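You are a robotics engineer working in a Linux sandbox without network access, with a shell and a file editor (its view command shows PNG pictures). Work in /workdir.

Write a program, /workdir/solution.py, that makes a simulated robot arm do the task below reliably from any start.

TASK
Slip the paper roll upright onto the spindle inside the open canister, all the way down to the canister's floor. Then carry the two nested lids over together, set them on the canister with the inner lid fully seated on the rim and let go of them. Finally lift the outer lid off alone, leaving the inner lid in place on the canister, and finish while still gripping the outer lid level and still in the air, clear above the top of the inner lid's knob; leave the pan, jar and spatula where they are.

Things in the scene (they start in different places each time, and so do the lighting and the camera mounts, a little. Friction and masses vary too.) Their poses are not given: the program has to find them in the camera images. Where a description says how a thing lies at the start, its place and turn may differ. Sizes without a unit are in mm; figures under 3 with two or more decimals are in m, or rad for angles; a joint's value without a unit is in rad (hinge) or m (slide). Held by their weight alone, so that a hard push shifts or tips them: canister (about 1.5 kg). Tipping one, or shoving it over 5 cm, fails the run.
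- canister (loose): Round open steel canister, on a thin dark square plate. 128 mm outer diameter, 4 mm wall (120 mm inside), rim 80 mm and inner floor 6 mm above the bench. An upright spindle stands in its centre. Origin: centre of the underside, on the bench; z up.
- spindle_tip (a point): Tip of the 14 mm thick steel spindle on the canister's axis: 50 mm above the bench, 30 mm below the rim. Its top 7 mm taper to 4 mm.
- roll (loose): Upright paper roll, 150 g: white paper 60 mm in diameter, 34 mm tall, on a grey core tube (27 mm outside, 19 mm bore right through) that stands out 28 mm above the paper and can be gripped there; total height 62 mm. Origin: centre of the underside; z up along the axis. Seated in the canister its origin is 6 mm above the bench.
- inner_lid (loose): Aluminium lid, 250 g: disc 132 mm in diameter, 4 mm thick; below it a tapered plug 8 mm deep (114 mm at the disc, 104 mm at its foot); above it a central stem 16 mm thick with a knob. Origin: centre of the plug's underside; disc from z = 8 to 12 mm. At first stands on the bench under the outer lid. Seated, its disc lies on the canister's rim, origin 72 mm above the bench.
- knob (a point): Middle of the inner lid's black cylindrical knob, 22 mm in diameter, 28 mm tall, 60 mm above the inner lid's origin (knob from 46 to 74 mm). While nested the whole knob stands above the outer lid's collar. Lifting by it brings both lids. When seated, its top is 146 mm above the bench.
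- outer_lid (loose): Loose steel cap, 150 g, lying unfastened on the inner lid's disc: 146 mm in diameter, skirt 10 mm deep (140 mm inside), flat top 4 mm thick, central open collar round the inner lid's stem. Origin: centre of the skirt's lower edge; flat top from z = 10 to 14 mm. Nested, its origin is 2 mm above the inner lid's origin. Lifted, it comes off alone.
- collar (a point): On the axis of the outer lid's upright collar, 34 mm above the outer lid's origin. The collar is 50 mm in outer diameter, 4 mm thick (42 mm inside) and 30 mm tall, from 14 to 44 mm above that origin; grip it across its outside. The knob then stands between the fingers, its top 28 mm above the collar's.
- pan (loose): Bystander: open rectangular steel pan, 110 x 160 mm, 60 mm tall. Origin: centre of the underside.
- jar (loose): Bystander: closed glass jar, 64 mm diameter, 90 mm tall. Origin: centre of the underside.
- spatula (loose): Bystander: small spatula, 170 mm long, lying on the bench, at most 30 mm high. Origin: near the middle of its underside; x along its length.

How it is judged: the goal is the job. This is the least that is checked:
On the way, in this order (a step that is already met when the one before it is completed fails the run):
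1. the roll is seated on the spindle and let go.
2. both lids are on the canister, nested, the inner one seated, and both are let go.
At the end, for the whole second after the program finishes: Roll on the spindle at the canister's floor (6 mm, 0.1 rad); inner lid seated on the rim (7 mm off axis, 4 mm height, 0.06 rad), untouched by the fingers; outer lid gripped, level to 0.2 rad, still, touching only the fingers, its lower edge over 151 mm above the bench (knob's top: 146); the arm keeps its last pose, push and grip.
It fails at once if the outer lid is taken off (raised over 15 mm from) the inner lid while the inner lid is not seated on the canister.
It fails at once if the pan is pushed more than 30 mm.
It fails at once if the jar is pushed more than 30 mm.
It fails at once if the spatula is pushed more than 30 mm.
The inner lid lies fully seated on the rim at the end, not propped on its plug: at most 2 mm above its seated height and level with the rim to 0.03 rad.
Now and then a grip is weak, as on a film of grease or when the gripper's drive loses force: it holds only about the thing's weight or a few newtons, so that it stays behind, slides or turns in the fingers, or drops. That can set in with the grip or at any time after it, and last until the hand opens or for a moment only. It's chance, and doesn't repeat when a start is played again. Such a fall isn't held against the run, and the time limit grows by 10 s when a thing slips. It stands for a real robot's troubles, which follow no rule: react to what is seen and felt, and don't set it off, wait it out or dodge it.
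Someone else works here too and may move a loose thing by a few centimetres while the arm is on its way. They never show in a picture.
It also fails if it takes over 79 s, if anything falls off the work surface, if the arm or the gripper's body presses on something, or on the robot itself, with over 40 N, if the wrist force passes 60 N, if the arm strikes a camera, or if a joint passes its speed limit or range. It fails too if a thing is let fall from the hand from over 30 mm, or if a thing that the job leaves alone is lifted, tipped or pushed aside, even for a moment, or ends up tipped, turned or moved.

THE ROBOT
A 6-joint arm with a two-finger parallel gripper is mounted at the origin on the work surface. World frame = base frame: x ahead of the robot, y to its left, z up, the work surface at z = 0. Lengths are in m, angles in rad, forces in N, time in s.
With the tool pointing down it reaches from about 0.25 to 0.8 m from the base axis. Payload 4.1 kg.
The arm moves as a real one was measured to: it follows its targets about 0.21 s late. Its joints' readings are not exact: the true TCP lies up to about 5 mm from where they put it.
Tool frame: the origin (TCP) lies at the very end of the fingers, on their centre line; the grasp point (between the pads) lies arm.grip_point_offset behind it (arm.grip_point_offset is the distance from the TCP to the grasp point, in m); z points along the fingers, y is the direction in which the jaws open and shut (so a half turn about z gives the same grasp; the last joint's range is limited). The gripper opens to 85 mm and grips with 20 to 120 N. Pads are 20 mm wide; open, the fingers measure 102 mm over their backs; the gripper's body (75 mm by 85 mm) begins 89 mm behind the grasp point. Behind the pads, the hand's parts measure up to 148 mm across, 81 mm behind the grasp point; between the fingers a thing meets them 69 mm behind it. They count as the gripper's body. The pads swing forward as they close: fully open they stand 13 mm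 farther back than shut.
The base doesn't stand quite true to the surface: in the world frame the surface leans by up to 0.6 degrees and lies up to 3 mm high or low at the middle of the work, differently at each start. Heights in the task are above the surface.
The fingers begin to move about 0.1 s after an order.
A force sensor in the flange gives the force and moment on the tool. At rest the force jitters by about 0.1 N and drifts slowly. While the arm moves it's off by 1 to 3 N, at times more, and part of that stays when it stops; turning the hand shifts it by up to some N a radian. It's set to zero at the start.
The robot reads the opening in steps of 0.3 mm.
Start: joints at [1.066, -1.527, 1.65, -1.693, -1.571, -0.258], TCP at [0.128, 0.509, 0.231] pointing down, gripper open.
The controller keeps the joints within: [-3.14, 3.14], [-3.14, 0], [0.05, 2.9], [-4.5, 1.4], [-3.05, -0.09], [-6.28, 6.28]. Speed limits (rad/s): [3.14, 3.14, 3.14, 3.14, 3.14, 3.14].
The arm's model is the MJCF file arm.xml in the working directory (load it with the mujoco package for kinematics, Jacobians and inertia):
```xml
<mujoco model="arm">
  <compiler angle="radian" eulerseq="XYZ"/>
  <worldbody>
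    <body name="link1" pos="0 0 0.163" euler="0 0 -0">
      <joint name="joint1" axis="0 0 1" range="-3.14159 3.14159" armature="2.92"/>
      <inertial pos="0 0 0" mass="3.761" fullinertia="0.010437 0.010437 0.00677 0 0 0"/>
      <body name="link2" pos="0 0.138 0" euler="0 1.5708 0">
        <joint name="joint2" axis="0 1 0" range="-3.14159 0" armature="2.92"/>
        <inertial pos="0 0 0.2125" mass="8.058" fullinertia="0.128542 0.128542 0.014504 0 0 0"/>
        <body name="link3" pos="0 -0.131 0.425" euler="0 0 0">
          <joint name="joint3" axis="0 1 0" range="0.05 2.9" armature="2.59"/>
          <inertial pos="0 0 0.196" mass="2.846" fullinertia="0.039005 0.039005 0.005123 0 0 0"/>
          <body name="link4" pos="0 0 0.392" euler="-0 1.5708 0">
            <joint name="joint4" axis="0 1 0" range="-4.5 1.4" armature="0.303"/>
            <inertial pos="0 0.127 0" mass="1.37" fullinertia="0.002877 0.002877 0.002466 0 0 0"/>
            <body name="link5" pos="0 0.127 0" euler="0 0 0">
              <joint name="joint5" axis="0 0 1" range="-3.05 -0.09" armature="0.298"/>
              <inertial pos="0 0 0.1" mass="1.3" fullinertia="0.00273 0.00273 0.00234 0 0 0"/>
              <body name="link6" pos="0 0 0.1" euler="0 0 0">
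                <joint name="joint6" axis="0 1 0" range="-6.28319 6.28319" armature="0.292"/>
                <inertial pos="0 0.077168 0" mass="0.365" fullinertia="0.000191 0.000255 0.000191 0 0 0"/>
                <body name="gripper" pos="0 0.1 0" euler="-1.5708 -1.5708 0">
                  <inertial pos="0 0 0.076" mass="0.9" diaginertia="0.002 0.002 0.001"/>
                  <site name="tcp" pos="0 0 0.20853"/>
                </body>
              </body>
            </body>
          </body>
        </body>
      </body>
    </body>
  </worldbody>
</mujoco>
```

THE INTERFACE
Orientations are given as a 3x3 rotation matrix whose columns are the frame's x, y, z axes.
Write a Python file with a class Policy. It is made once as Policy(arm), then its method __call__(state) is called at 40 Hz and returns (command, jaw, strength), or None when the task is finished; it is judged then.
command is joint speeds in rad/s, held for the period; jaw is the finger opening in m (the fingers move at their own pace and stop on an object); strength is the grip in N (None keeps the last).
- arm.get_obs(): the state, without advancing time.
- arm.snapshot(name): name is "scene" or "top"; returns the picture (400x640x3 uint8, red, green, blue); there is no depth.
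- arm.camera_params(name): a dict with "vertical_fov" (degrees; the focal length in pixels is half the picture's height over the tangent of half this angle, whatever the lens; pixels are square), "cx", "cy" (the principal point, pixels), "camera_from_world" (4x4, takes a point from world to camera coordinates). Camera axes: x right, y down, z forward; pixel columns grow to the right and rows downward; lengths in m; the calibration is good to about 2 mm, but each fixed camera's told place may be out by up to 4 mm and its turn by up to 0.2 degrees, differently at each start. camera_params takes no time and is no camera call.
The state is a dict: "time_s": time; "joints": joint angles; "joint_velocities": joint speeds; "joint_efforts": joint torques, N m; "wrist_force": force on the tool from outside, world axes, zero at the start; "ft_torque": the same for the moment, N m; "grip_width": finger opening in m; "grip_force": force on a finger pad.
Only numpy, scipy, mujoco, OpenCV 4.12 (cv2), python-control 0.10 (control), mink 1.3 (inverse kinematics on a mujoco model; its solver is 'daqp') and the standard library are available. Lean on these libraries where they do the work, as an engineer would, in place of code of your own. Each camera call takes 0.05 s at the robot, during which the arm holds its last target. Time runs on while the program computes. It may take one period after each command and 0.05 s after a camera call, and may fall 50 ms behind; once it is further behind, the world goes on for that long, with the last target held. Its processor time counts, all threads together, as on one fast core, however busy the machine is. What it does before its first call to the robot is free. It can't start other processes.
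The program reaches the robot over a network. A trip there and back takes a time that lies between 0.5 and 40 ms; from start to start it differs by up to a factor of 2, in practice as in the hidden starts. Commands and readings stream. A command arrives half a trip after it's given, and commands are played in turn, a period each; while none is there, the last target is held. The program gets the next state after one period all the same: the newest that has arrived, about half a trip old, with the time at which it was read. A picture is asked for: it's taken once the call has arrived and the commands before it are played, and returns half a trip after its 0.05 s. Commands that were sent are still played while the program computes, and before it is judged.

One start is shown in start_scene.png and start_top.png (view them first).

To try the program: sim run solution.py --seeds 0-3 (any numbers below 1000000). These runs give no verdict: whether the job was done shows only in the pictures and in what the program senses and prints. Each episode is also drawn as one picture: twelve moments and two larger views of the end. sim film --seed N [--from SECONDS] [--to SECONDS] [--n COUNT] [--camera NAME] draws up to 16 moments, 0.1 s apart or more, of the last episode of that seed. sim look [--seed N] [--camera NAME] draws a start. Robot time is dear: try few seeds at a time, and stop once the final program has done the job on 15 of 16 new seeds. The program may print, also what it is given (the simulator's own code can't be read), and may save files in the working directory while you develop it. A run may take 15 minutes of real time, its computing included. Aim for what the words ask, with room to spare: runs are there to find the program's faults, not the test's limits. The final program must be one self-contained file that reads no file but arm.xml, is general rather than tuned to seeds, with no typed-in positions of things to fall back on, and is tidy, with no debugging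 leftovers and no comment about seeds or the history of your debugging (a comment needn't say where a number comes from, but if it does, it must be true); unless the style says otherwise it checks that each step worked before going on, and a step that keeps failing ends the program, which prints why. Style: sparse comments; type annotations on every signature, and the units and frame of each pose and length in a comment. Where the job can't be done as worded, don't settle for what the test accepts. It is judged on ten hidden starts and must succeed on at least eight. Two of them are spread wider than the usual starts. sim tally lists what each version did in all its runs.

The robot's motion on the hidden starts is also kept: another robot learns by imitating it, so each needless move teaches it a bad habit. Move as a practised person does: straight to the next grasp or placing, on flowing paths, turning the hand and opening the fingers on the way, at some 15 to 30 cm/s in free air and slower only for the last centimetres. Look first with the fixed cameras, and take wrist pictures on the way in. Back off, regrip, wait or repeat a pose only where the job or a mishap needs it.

View /workdir/start_scene.png

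View /workdir/start_top.png

```bash
cd /workdir; ls -la; cat arm.xml | head -5; sim --help; sim run --help; sim look --help; sim film --help; nproc; python -V
```

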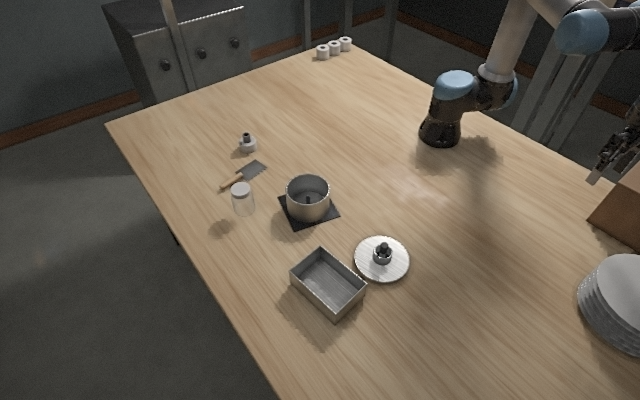

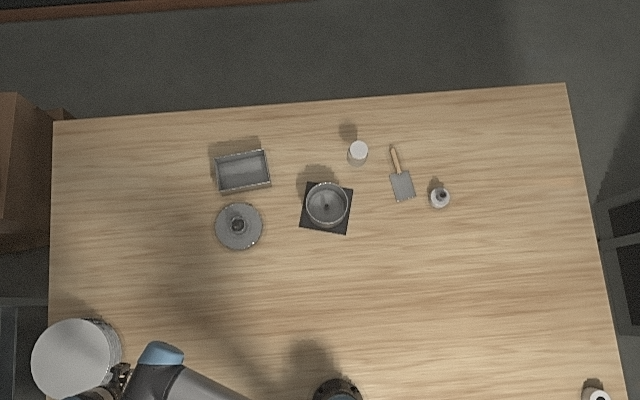

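```text
total 712
drwxr-xr-x  3 agent agent   4096 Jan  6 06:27 .
drwxr-xr-x 23 root  root    4096 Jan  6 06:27 ..
-rw-r--r--  1 agent agent   1909 Jan  1  1970 arm.xml
drwxr-xr-x  2 agent agent   4096 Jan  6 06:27 pics
-rw-r--r--  1 agent agent 346131 Jan  1  1970 start_scene.png
-rw-r--r--  1 agent agent 361753 Jan  1  1970 start_top.png
<mujoco model="arm">
  <compiler angle="radian" eulerseq="XYZ"/>
  <worldbody>
    <body name="link1" pos="0 0 0.163" euler="0 0 -0">
      <joint name="joint1" axis="0 0 1" range="-3.14159 3.14159" armature="2.92"/>
usage: sim [-h] {run,look,film,tally} ...

positional arguments:
  {run,look,film,tally}

options:
  -h, --help            show this help message and exit
usage: sim run [-h] [--seeds SEEDS] [--film] program

positional arguments:
  program

options:
  -h, --help     show this help message and exit
  --seeds SEEDS
  --film
usage: sim look [-h] [--seed SEED] [--camera CAMERA]

options:
  -h, --help       show this help message and exit
  --seed SEED
  --camera CAMERA
usage: sim film [-h] [--seed SEED] [--from START] [--to STOP] [--n N]
                [--camera CAMERA]

options:
  -h, --help       show this help message and exit
  --seed SEED
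  --from START
  --to STOP
  --n N
  --camera CAMERA
4
Python 3.13.15
```

```bash
cd /workdir; mkdir -p data; cat > probe.py <<'E'
import numpy as np, cv2, pickle, time, os
class Policy:
    def __init__(s, arm):
        s.arm=arm
        print([a for a in dir(arm) if not a.startswith('_')], arm.grip_point_offset)
        d={}
        for n in ('scene','top'):
            d[n]=[arm.snapshot(n) for _ in range(2)]
            d[n+'_p']=arm.camera_params(n)
            print(n,d[n+'_p'])
        d['obs']=arm.get_obs(); print(d['obs'])
        pickle.dump(d,open('data/s%d.pkl'%time.time_ns(),'wb'))
    def __call__(s,st):
        return None
E
time sim run probe.py --seeds 0-1; ls data pics; sim look --seed 2; sim tally
```

```text
seed 0: ran (1.5 s)
  peaks (forces smoothed over 0.04 s; joint_speed as a share of its limit): {'wrist_N': 0.02, 'joint_speed': 0.0}
  printed:
    ['IKError', 'camera_params', 'get_obs', 'grip_point_offset', 'snapshot'] 0.0188
    scene {'vertical_fov': 57.68322648942654, 'cx': 320.7690288283912, 'cy': 199.65625489053193, 'camera_from_world': array([[-0.76736748,  0.64114118,  0.00922645,  0.40944469],
           [ 0.47199836,  0.57454678, -0.66866549, -0.24381754],
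           [-0.43401001, -0.50875729, -0.74350611,  1.35881005],
           [ 0.        ,  0.        ,  0.        ,  1.        ]])}
    top {'vertical_fov': 44.15967172719388, 'cx': 312.62397764976004, 'cy': 204.02762464471218, 'camera_from_world': array([[ 0.0122996 , -0.99991631, -0.00401074,  0.02857596],
           [-0.98190918, -0.01131995, -0.18901379,  0.56936734],
           [ 0.18895257,  0.00626297, -0.98196624,  1.44066858],
           [ 0.        ,  0.        ,  0.        ,  1.        ]])}
    {'time_s': 0.2, 'joints': array([ 1.0659  , -1.527096,  1.649604, -1.6932  , -1.5708  , -0.258096]), 'joint_velocities': array([-2.21980508e-03,  1.92610641e-05, -1.75396678e-03, -1.36083211e-04,
            7.29379091e-04,  1.69478731e-03]), 'joint_efforts': array([ 3.15775569e-02, -2.49713176e+01, -2.29637056e+01, -2.49635949e+00,
           -8.52165299e-03,  1.91659526e-02]), 'wrist_force': array([-0.20977062, -0.04815281, -0.23507509]), 'ft_torque': array([ 0.0034218 ,  0.00294807, -0.00256539]), 'grip_force': 0.0, 'grip_width': 0.085428}
seed 1: ran (1.5 s)
  peaks (forces smoothed over 0.04 s; joint_speed as a share of its limit): {'wrist_N': 0.02, 'joint_speed': 0.0}
  printed:
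    ['IKError', 'camera_params', 'get_obs', 'grip_point_offset', 'snapshot'] 0.0188
    scene {'vertical_fov': 57.68322648942654, 'cx': 320.7690288283912, 'cy': 199.65625489053193, 'camera_from_world': array([[-0.79280172,  0.60941703, -0.00873574,  0.44520886],
           [ 0.45856015,  0.58698506, -0.66721145, -0.2535642 ],
           [-0.40148228, -0.53297225, -0.74481713,  1.34466063],
           [ 0.        ,  0.        ,  0.        ,  1.        ]])}
    top {'vertical_fov': 44.15967172719388, 'cx': 312.62397764976004, 'cy': 204.02762464471218, 'camera_from_world': array([[ 0.01419983, -0.99964723,  0.02244497,  0.01713932],
           [-0.98249684, -0.01811889, -0.18539599,  0.57535058],
           [ 0.18573727, -0.01941952, -0.98240753,  1.42414212],
           [ 0.        ,  0.        ,  0.        ,  1.        ]])}
    {'time_s': 0.2, 'joints': array([ 1.0659  , -1.527096,  1.649604, -1.6932  , -1.5708  , -0.258096]), 'joint_velocities': array([-2.93170750e-04,  1.09372514e-03,  1.19950022e-03, -8.67949708e-04,
           -5.98670863e-05, -6.40155262e-04]), 'joint_efforts': array([-2.45347838e-01, -2.46177642e+01, -2.29958490e+01, -2.51879328e+00,
           -6.92687204e-03, -3.54088105e-02]), 'wrist_force': array([-0.06811135, -0.06190351, -0.17180541]), 'ft_torque': array([0.00156899, 0.00305427, 0.00735677]), 'grip_force': 0.0, 'grip_width': 0.085428}
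2 run
data:
s1799216895676508857.pkl
s1799216895683102552.pkl

pics:
picture: /workdir/pics/look_1.png
version 1, probe.py: 2 runs, on seeds 0-1; peak wrist force 0 N, highest fall 0 mm, largest shift of a thing to be left alone 0 mm
The program as it stands hasn't run.

real	0m2.999s
user	0m0.022s
sys	0m0.011s
```

```bash
cd /workdir; sed -i '/print/s/; print.*//; /^ *print/d' probe.py; mv data/s1799216895676508857.pkl data/a0.pkl; mv data/s1799216895683102552.pkl data/a1.pkl; for i in 2 3 4 5 6 7 8 9 10 11; do sim run probe.py --seeds $i >/dev/null; mv data/s*.pkl data/a$i.pkl; done
cat > mont.py <<'E'
import pickle,cv2,numpy as np
for n in ('top','scene'):
    ims=[pickle.load(open(f'data/a{i}.pkl','rb'))[n][0][:,:,::-1] for i in range(12)]
    cv2.imwrite(f'pics/m_{n}.png',np.vstack([np.hstack(ims[i:i+3]) for i in range(0,12,3)]))
E
python mont.py
```

View /workdir/pics/m_top.png

View /workdir/pics/m_scene.png

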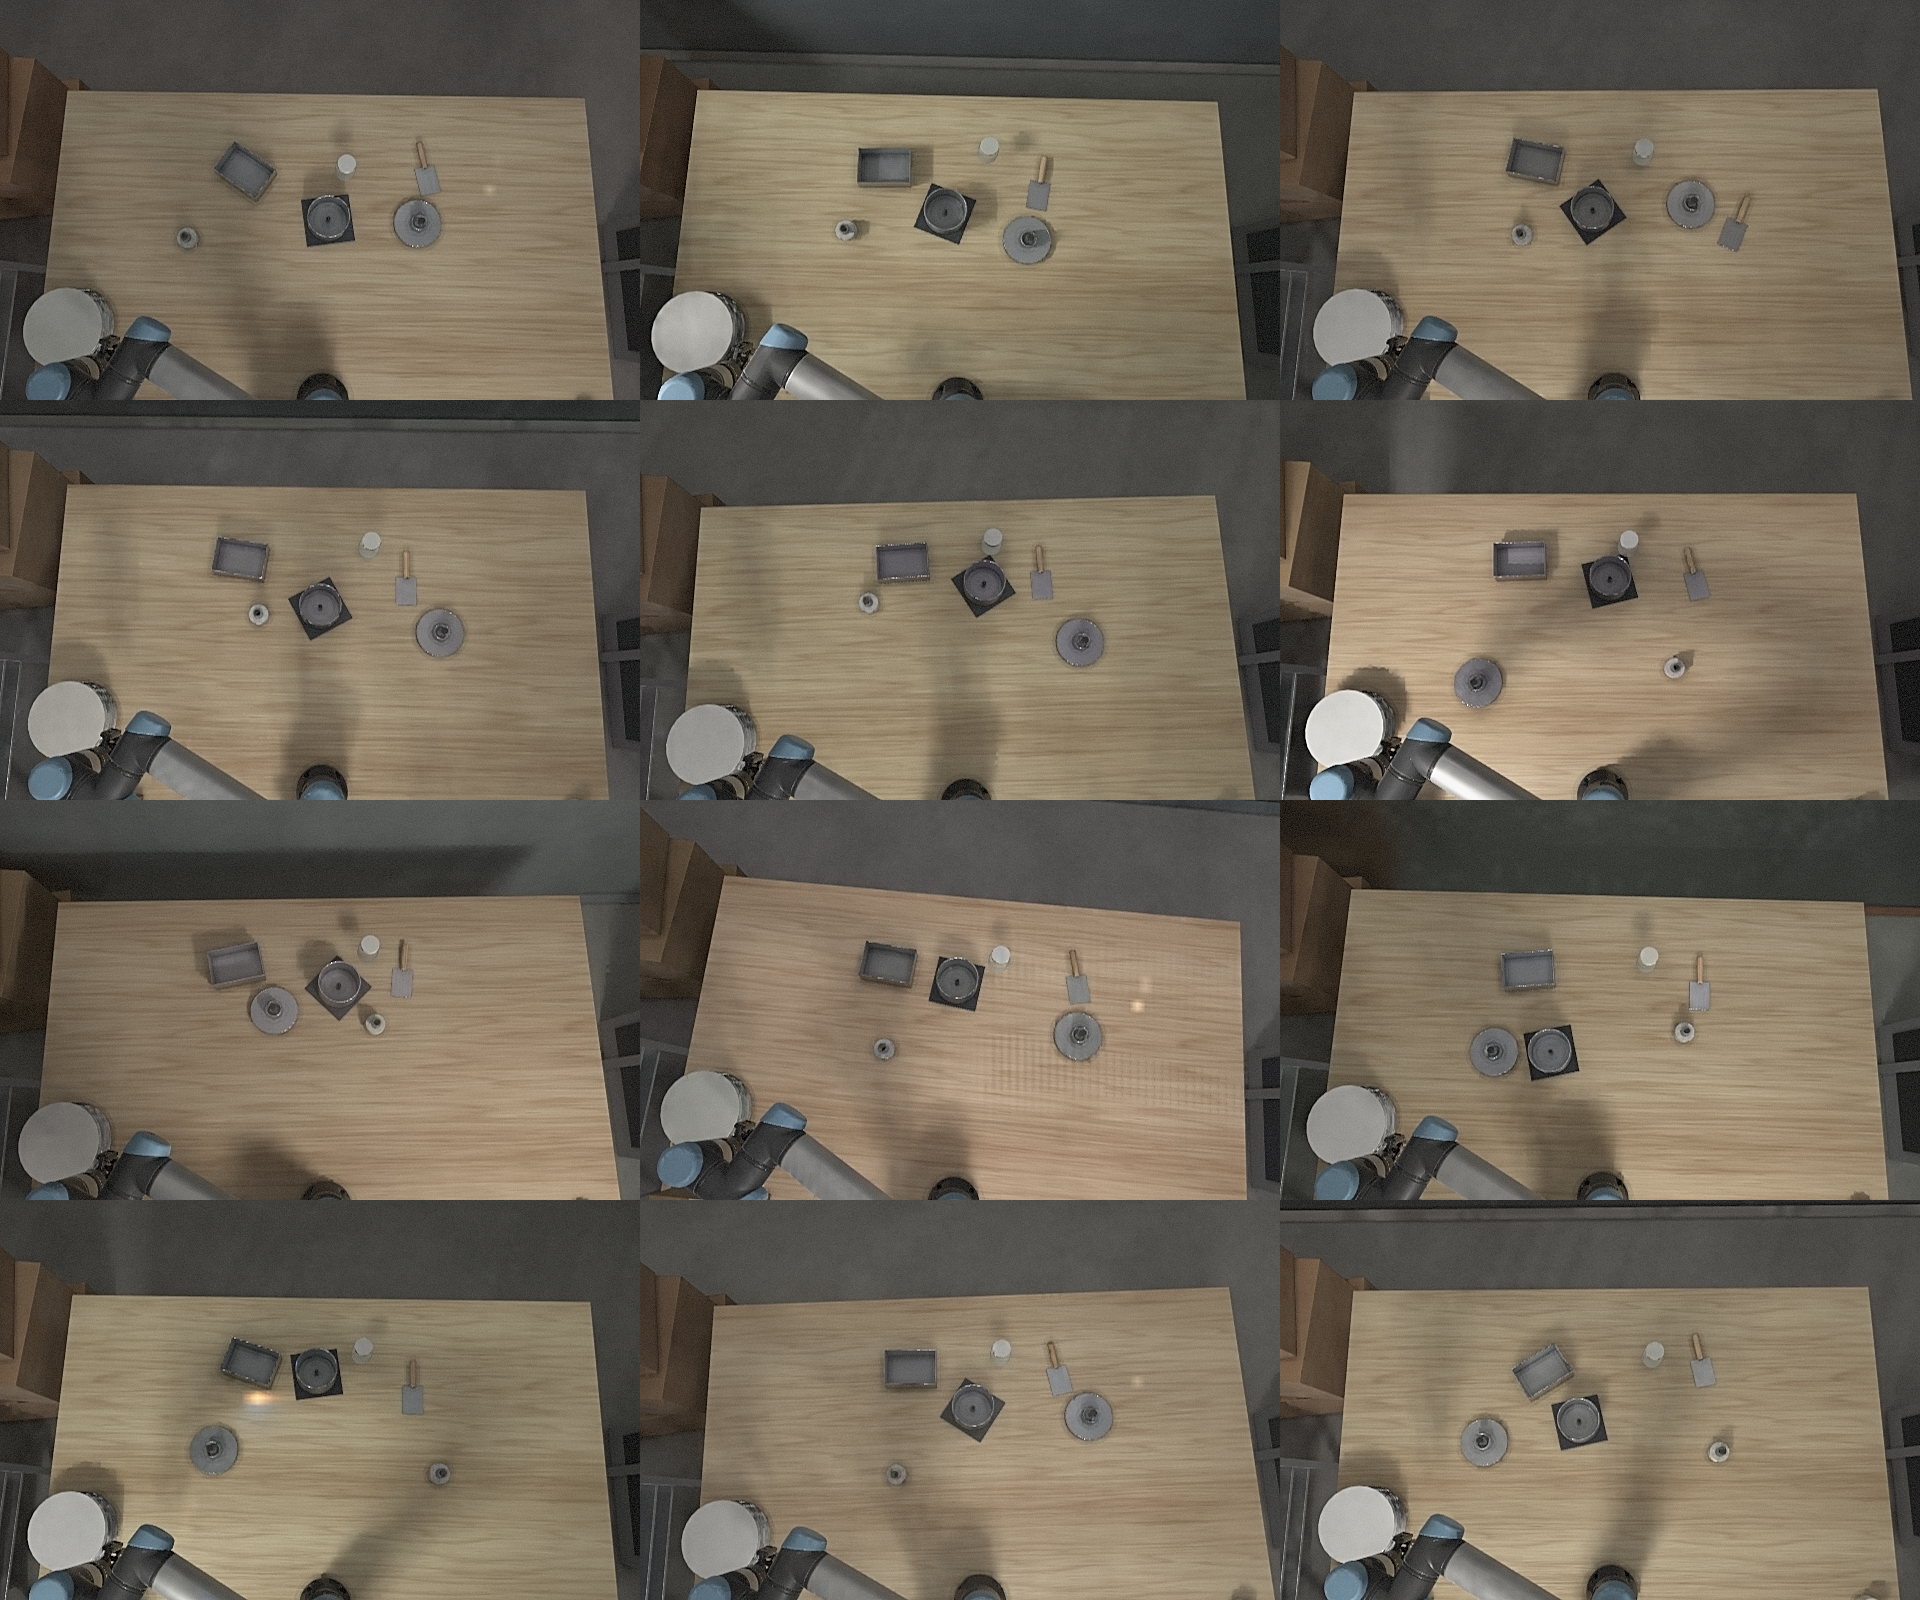

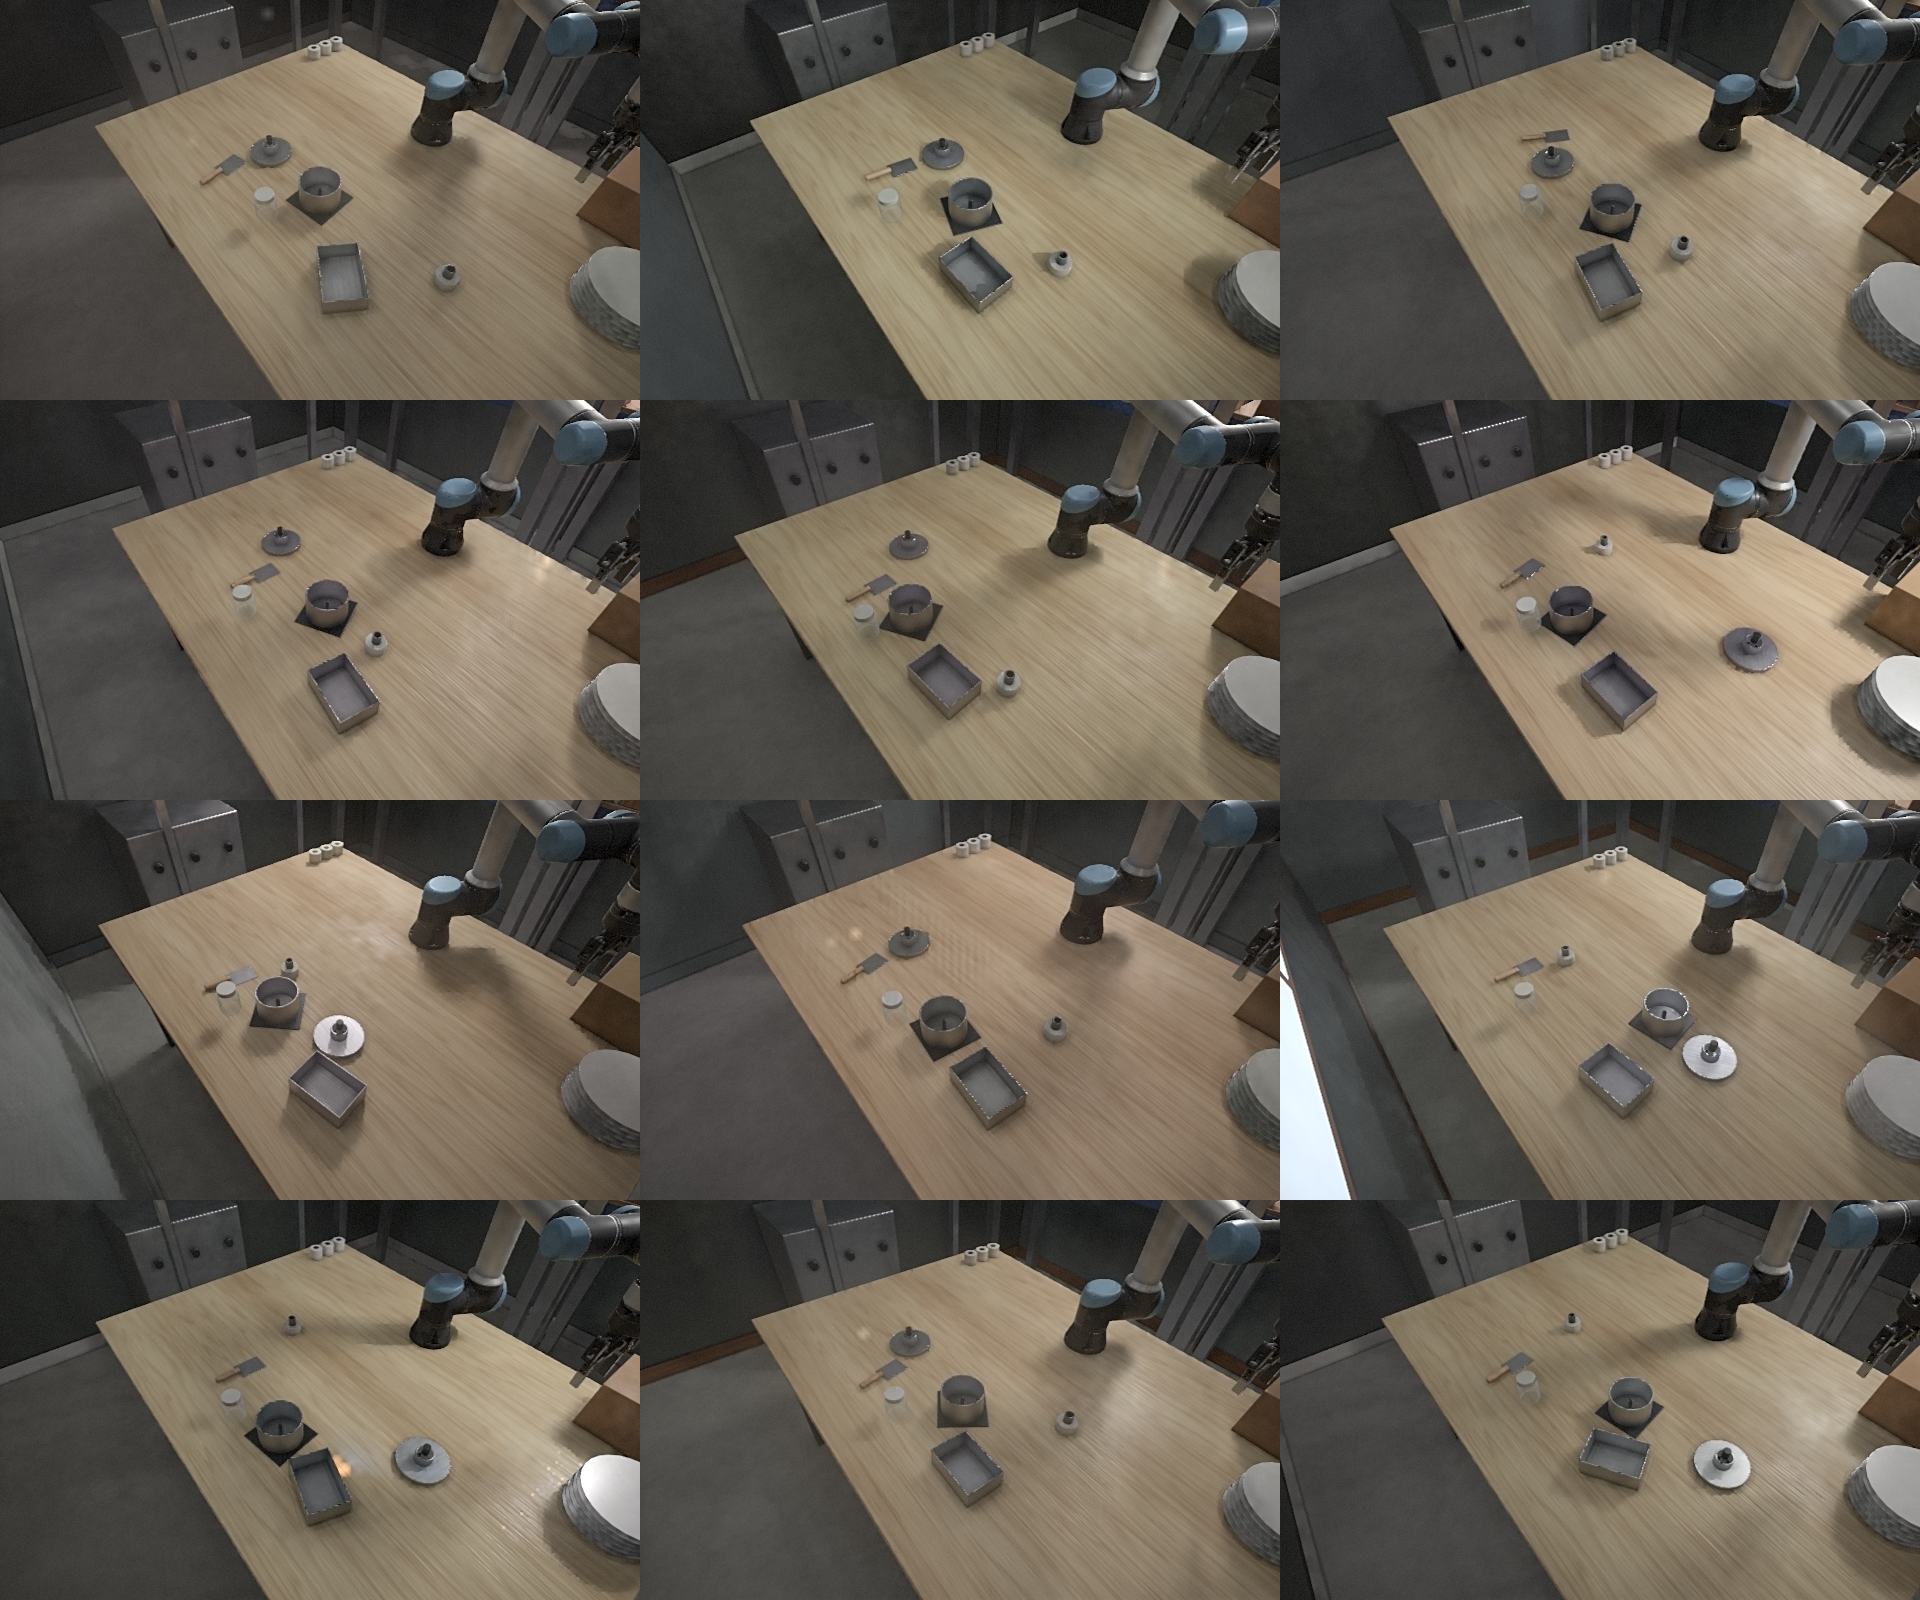

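```bash
cd /workdir; cat > z.py <<'E'
import pickle,cv2,numpy as np
rows=[]
for i in (0,6,8):
    d=pickle.load(open(f'data/a{i}.pkl','rb'))
    a=d['top'][0][110:290,160:480,::-1]; b=d['scene'][0][130:310,180:500,::-1]
    rows.append(np.hstack([cv2.resize(x,None,fx=3,fy=3,interpolation=cv2.INTER_CUBIC) for x in (a,b)]))
    print(np.std(d['top'][0].astype(float)-d['top'][1])/1.41)
cv2.imwrite('pics/z.png',np.vstack(rows))
rows=[]
for i in (0,6,8,7):
    d=pickle.load(open(f'data/a{i}.pkl','rb'))
    r=[]
    for n in ('top','scene'):
        im=cv2.GaussianBlur(d[n][0].astype(np.float32),(0,0),0.7)
        r.append(np.clip((im[...,0]-im[...,2])/(im[...,0]+im[...,2]+10)*900+30,0,255))
    rows.append(np.hstack(r))
cv2.imwrite('pics/z2.png',np.vstack(rows))
for i in range(12):
    d=pickle.load(open(f'data/a{i}.pkl','rb'))
    for n in ('top','scene'):
        T=np.linalg.inv(d[n+'_p']['camera_from_world']); print(n,T[:3,3].round(3),d[n+'_p']['vertical_fov'],end=' ')
    print()
E
python z.py
```

View /workdir/pics/z.png

View /workdir/pics/z2.png

```text
3.3747706500095958
3.432102043673877
3.469990021765968
top [0.286 0.026 1.522] 44.15967172719388 scene [1.019 0.569 0.843] 57.68322648942654 
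top [0.301 0.055 1.505] 44.15967172719388 scene [1.009 0.594 0.836] 57.68322648942654 
top [0.281 0.016 1.501] 44.15967172719388 scene [0.991 0.592 0.838] 57.68322648942654 
top [0.298 0.019 1.531] 44.15967172719388 scene [1.    0.595 0.839] 57.68322648942654 
top [0.313 0.028 1.532] 44.15967172719388 scene [1.037 0.59  0.827] 57.68322648942654 
top [0.291 0.021 1.534] 44.15967172719388 scene [1.03  0.586 0.839] 57.68322648942654 
top [0.294 0.036 1.505] 44.15967172719388 scene [1.026 0.598 0.843] 57.68322648942654 
top [0.266 0.022 1.511] 44.15967172719388 scene [0.991 0.572 0.822] 57.68322648942654 
top [0.292 0.051 1.537] 44.15967172719388 scene [1.02  0.612 0.831] 57.68322648942654 
top [0.311 0.034 1.52 ] 44.15967172719388 scene [0.997 0.596 0.837] 57.68322648942654 
top [0.294 0.023 1.527] 44.15967172719388 scene [1.035 0.582 0.816] 57.68322648942654 
top [0.294 0.041 1.533] 44.15967172719388 scene [0.998 0.591 0.845] 57.68322648942654 
[ WARN:0@0.135] global loadsave.cpp:1063 imwrite_ Unsupported depth image for selected encoder is fallbacked to CV_8U.
```

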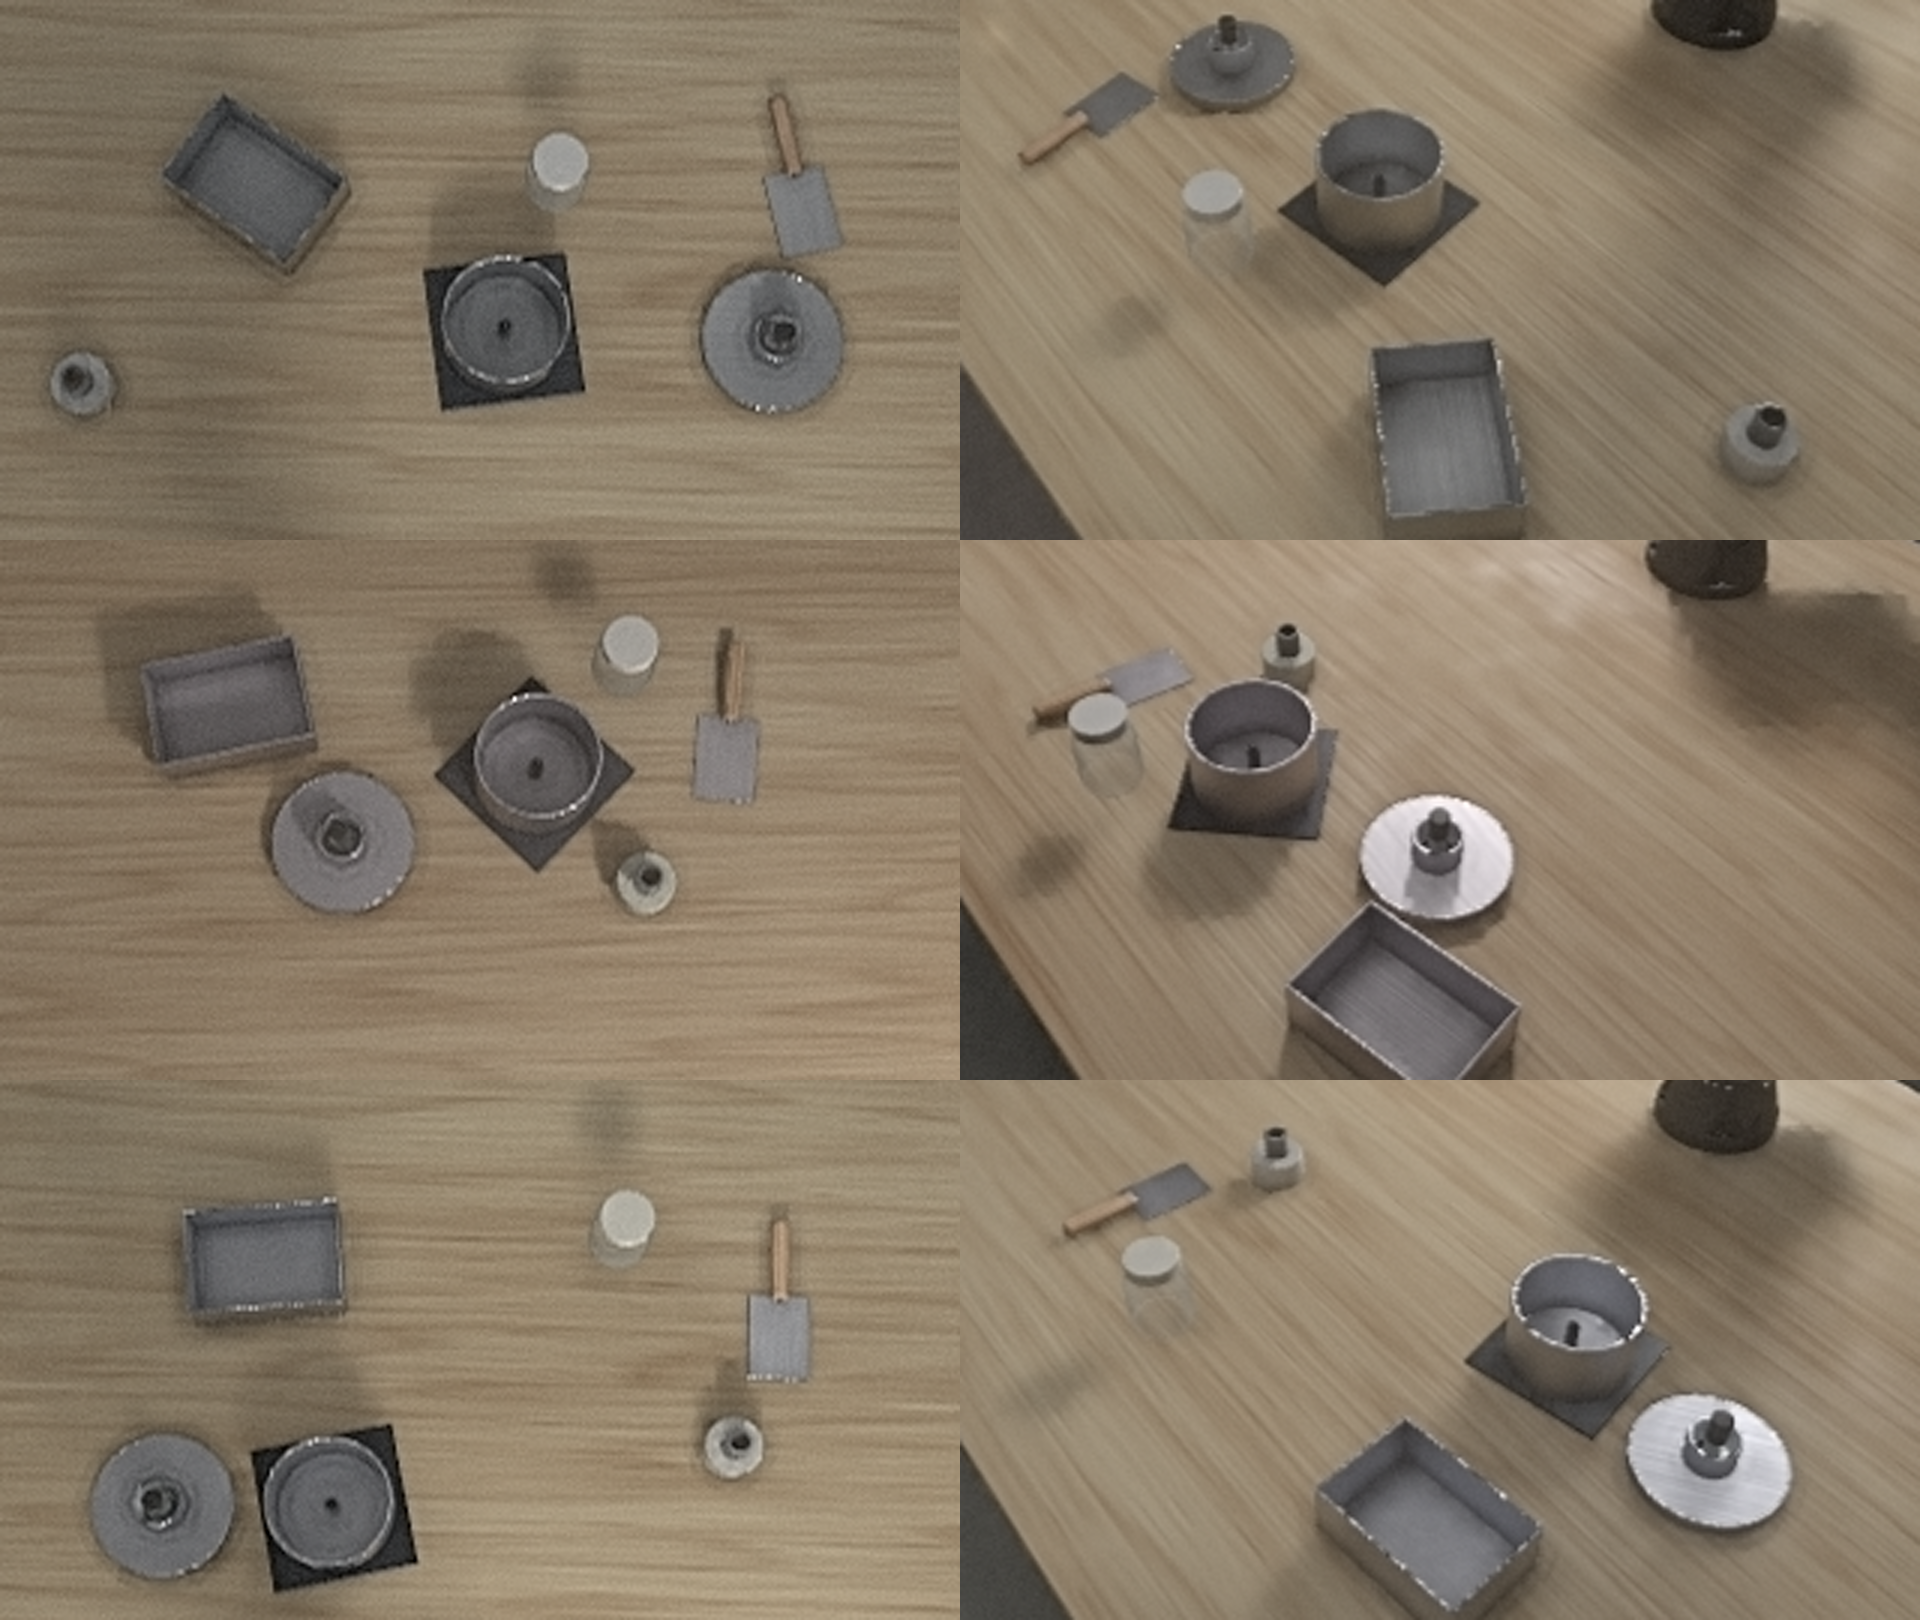

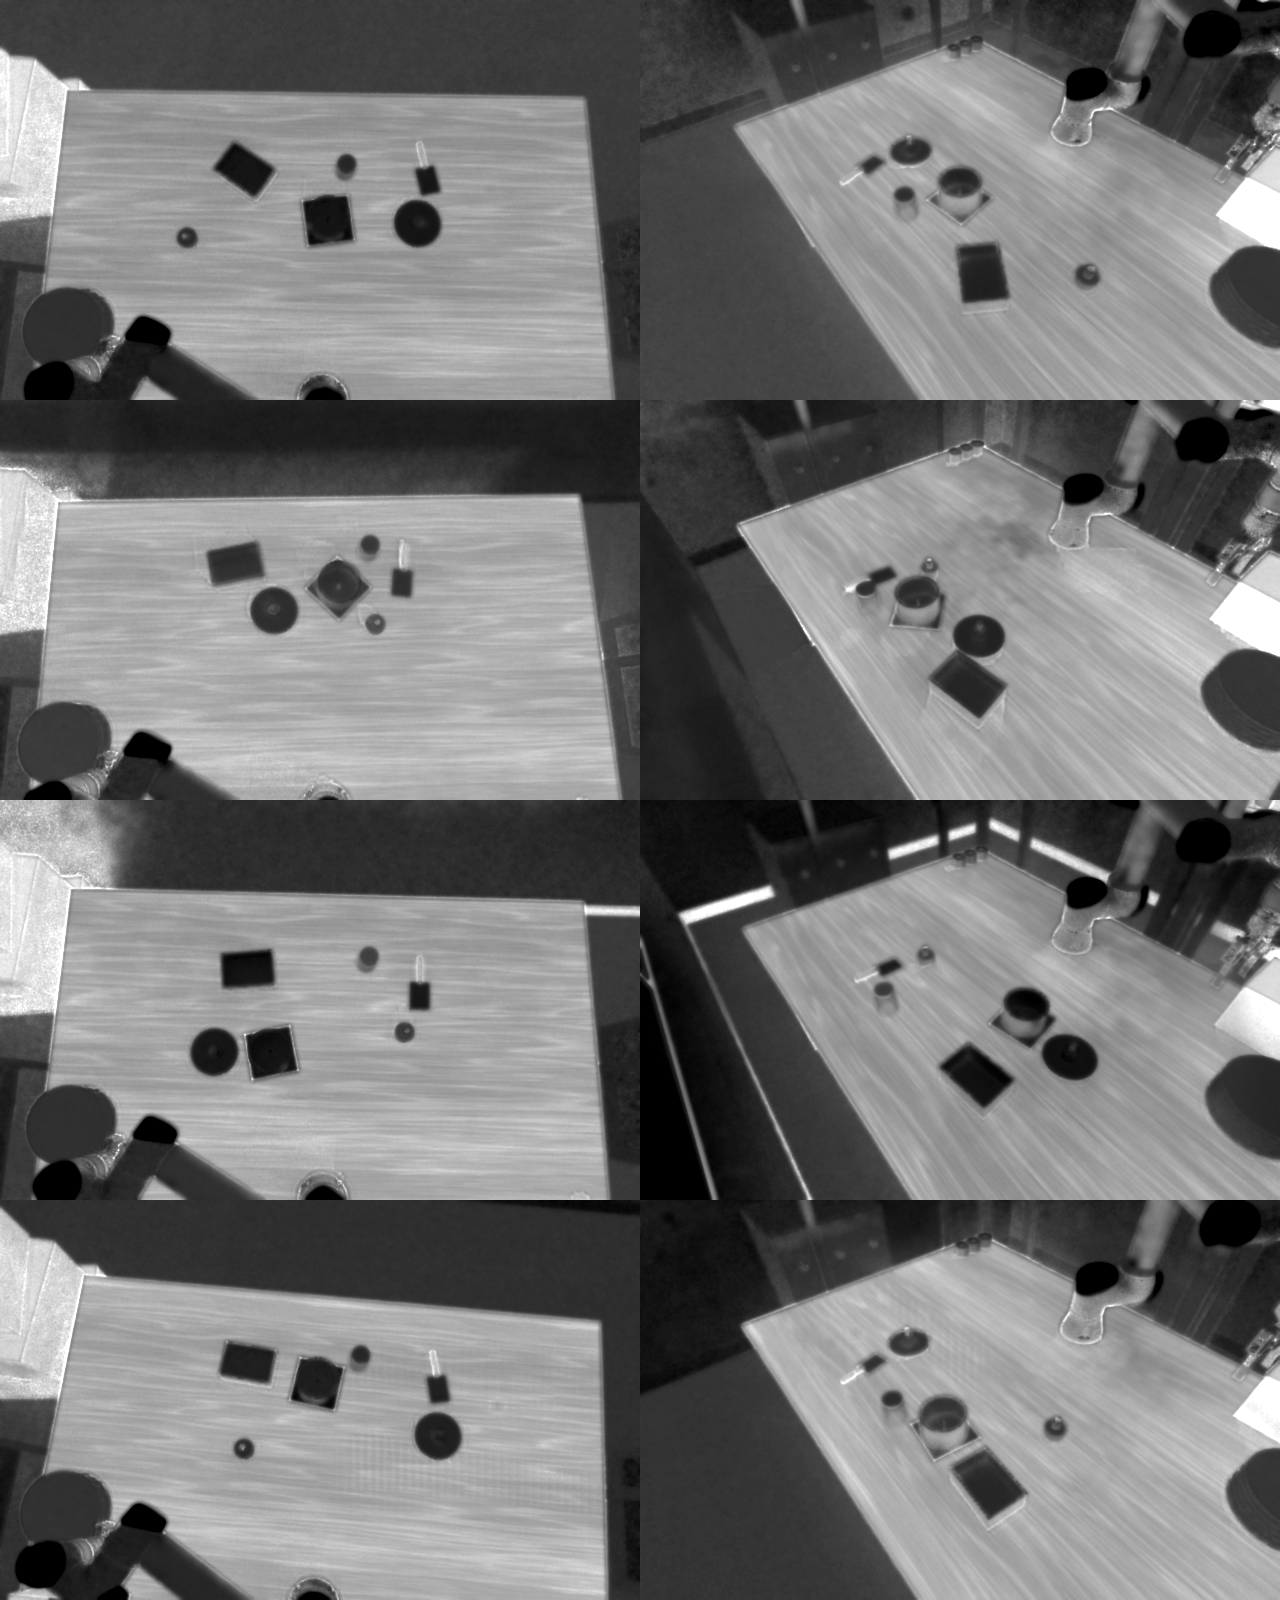

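```bash
cd /workdir; cat > dist.py <<'E'
import pickle,cv2,numpy as np
from scipy.ndimage import map_coordinates as mc
def edge(g,a,b):
    a=np.array(a,float);b=np.array(b,float);t=np.linspace(0,1,150);d=(b-a)/np.linalg.norm(b-a);n=np.array([-d[1],d[0]])
    s=np.arange(-8,8,.1);P=a+t[:,None,None]*(b-a)+s[None,:,None]*n
    v=np.abs(np.gradient(mc(g,[P[...,1],P[...,0]],order=3),axis=1));o=s[v.argmax(1)]
    x=2*t-1;w=np.ones(150,bool)
    for _ in range(4):
        c=np.polyfit(x[w],o[w],2);r=o-np.polyval(c,x);w=np.abs(r)<max(.3,2.5*np.median(np.abs(r)))
    return c.round(2),r[w].std().round(2)
d=pickle.load(open('data/a0.pkl','rb'))
G=lambda n:cv2.GaussianBlur(np.mean(d[n],0).mean(2),(0,0),.8)
print(edge(G('top'),(80,91),(580,98)),edge(G('top'),(586,105),(614,390)))
print(edge(G('scene'),(100,132),(274,392)),edge(G('scene'),(105,123),(300,52)))
d=pickle.load(open('data/a2.pkl','rb'))
print(edge(G('top'),(80,93),(590,89)),edge(G('top'),(599,98),(630,390)))
import mujoco
m=mujoco.MjModel.from_xml_path('arm.xml');D=mujoco.MjData(m);D.qpos[:]=d['obs']['joints'];mujoco.mj_forward(m,D);print(D.site_xmat.reshape(3,3).round(3),D.site_xpos,D.xpos)
E
python dist.py
```

```text
(array([ 0.06,  0.13, -0.57]), np.float64(0.09)) (array([0.14, 0.33, 1.35]), np.float64(0.11))
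(array([-0.18, -2.03, -0.58]), np.float64(0.13)) (array([-0.06, -0.59, -1.92]), np.float64(0.06))
(array([-0.09,  0.57, -0.9 ]), np.float64(0.1)) (array([ 0.06, -0.87, -0.11]), np.float64(0.1))
[[ 0.244  0.97  -0.   ]
 [ 0.97  -0.244 -0.   ]
 [-0.    -0.    -1.   ]] [[0.12825417 0.50907758 0.23114848]] [[ 0.          0.          0.        ]
 [ 0.          0.          0.163     ]
 [-0.120781    0.06675291  0.163     ]
 [ 0.00285522  0.01963744  0.58759418]
 [ 0.19105096  0.36015399  0.53968965]
 [ 0.07989743  0.42158601  0.53968965]
 [ 0.1282691   0.50910847  0.53967848]
 [ 0.12826402  0.50909852  0.43967848]]
```

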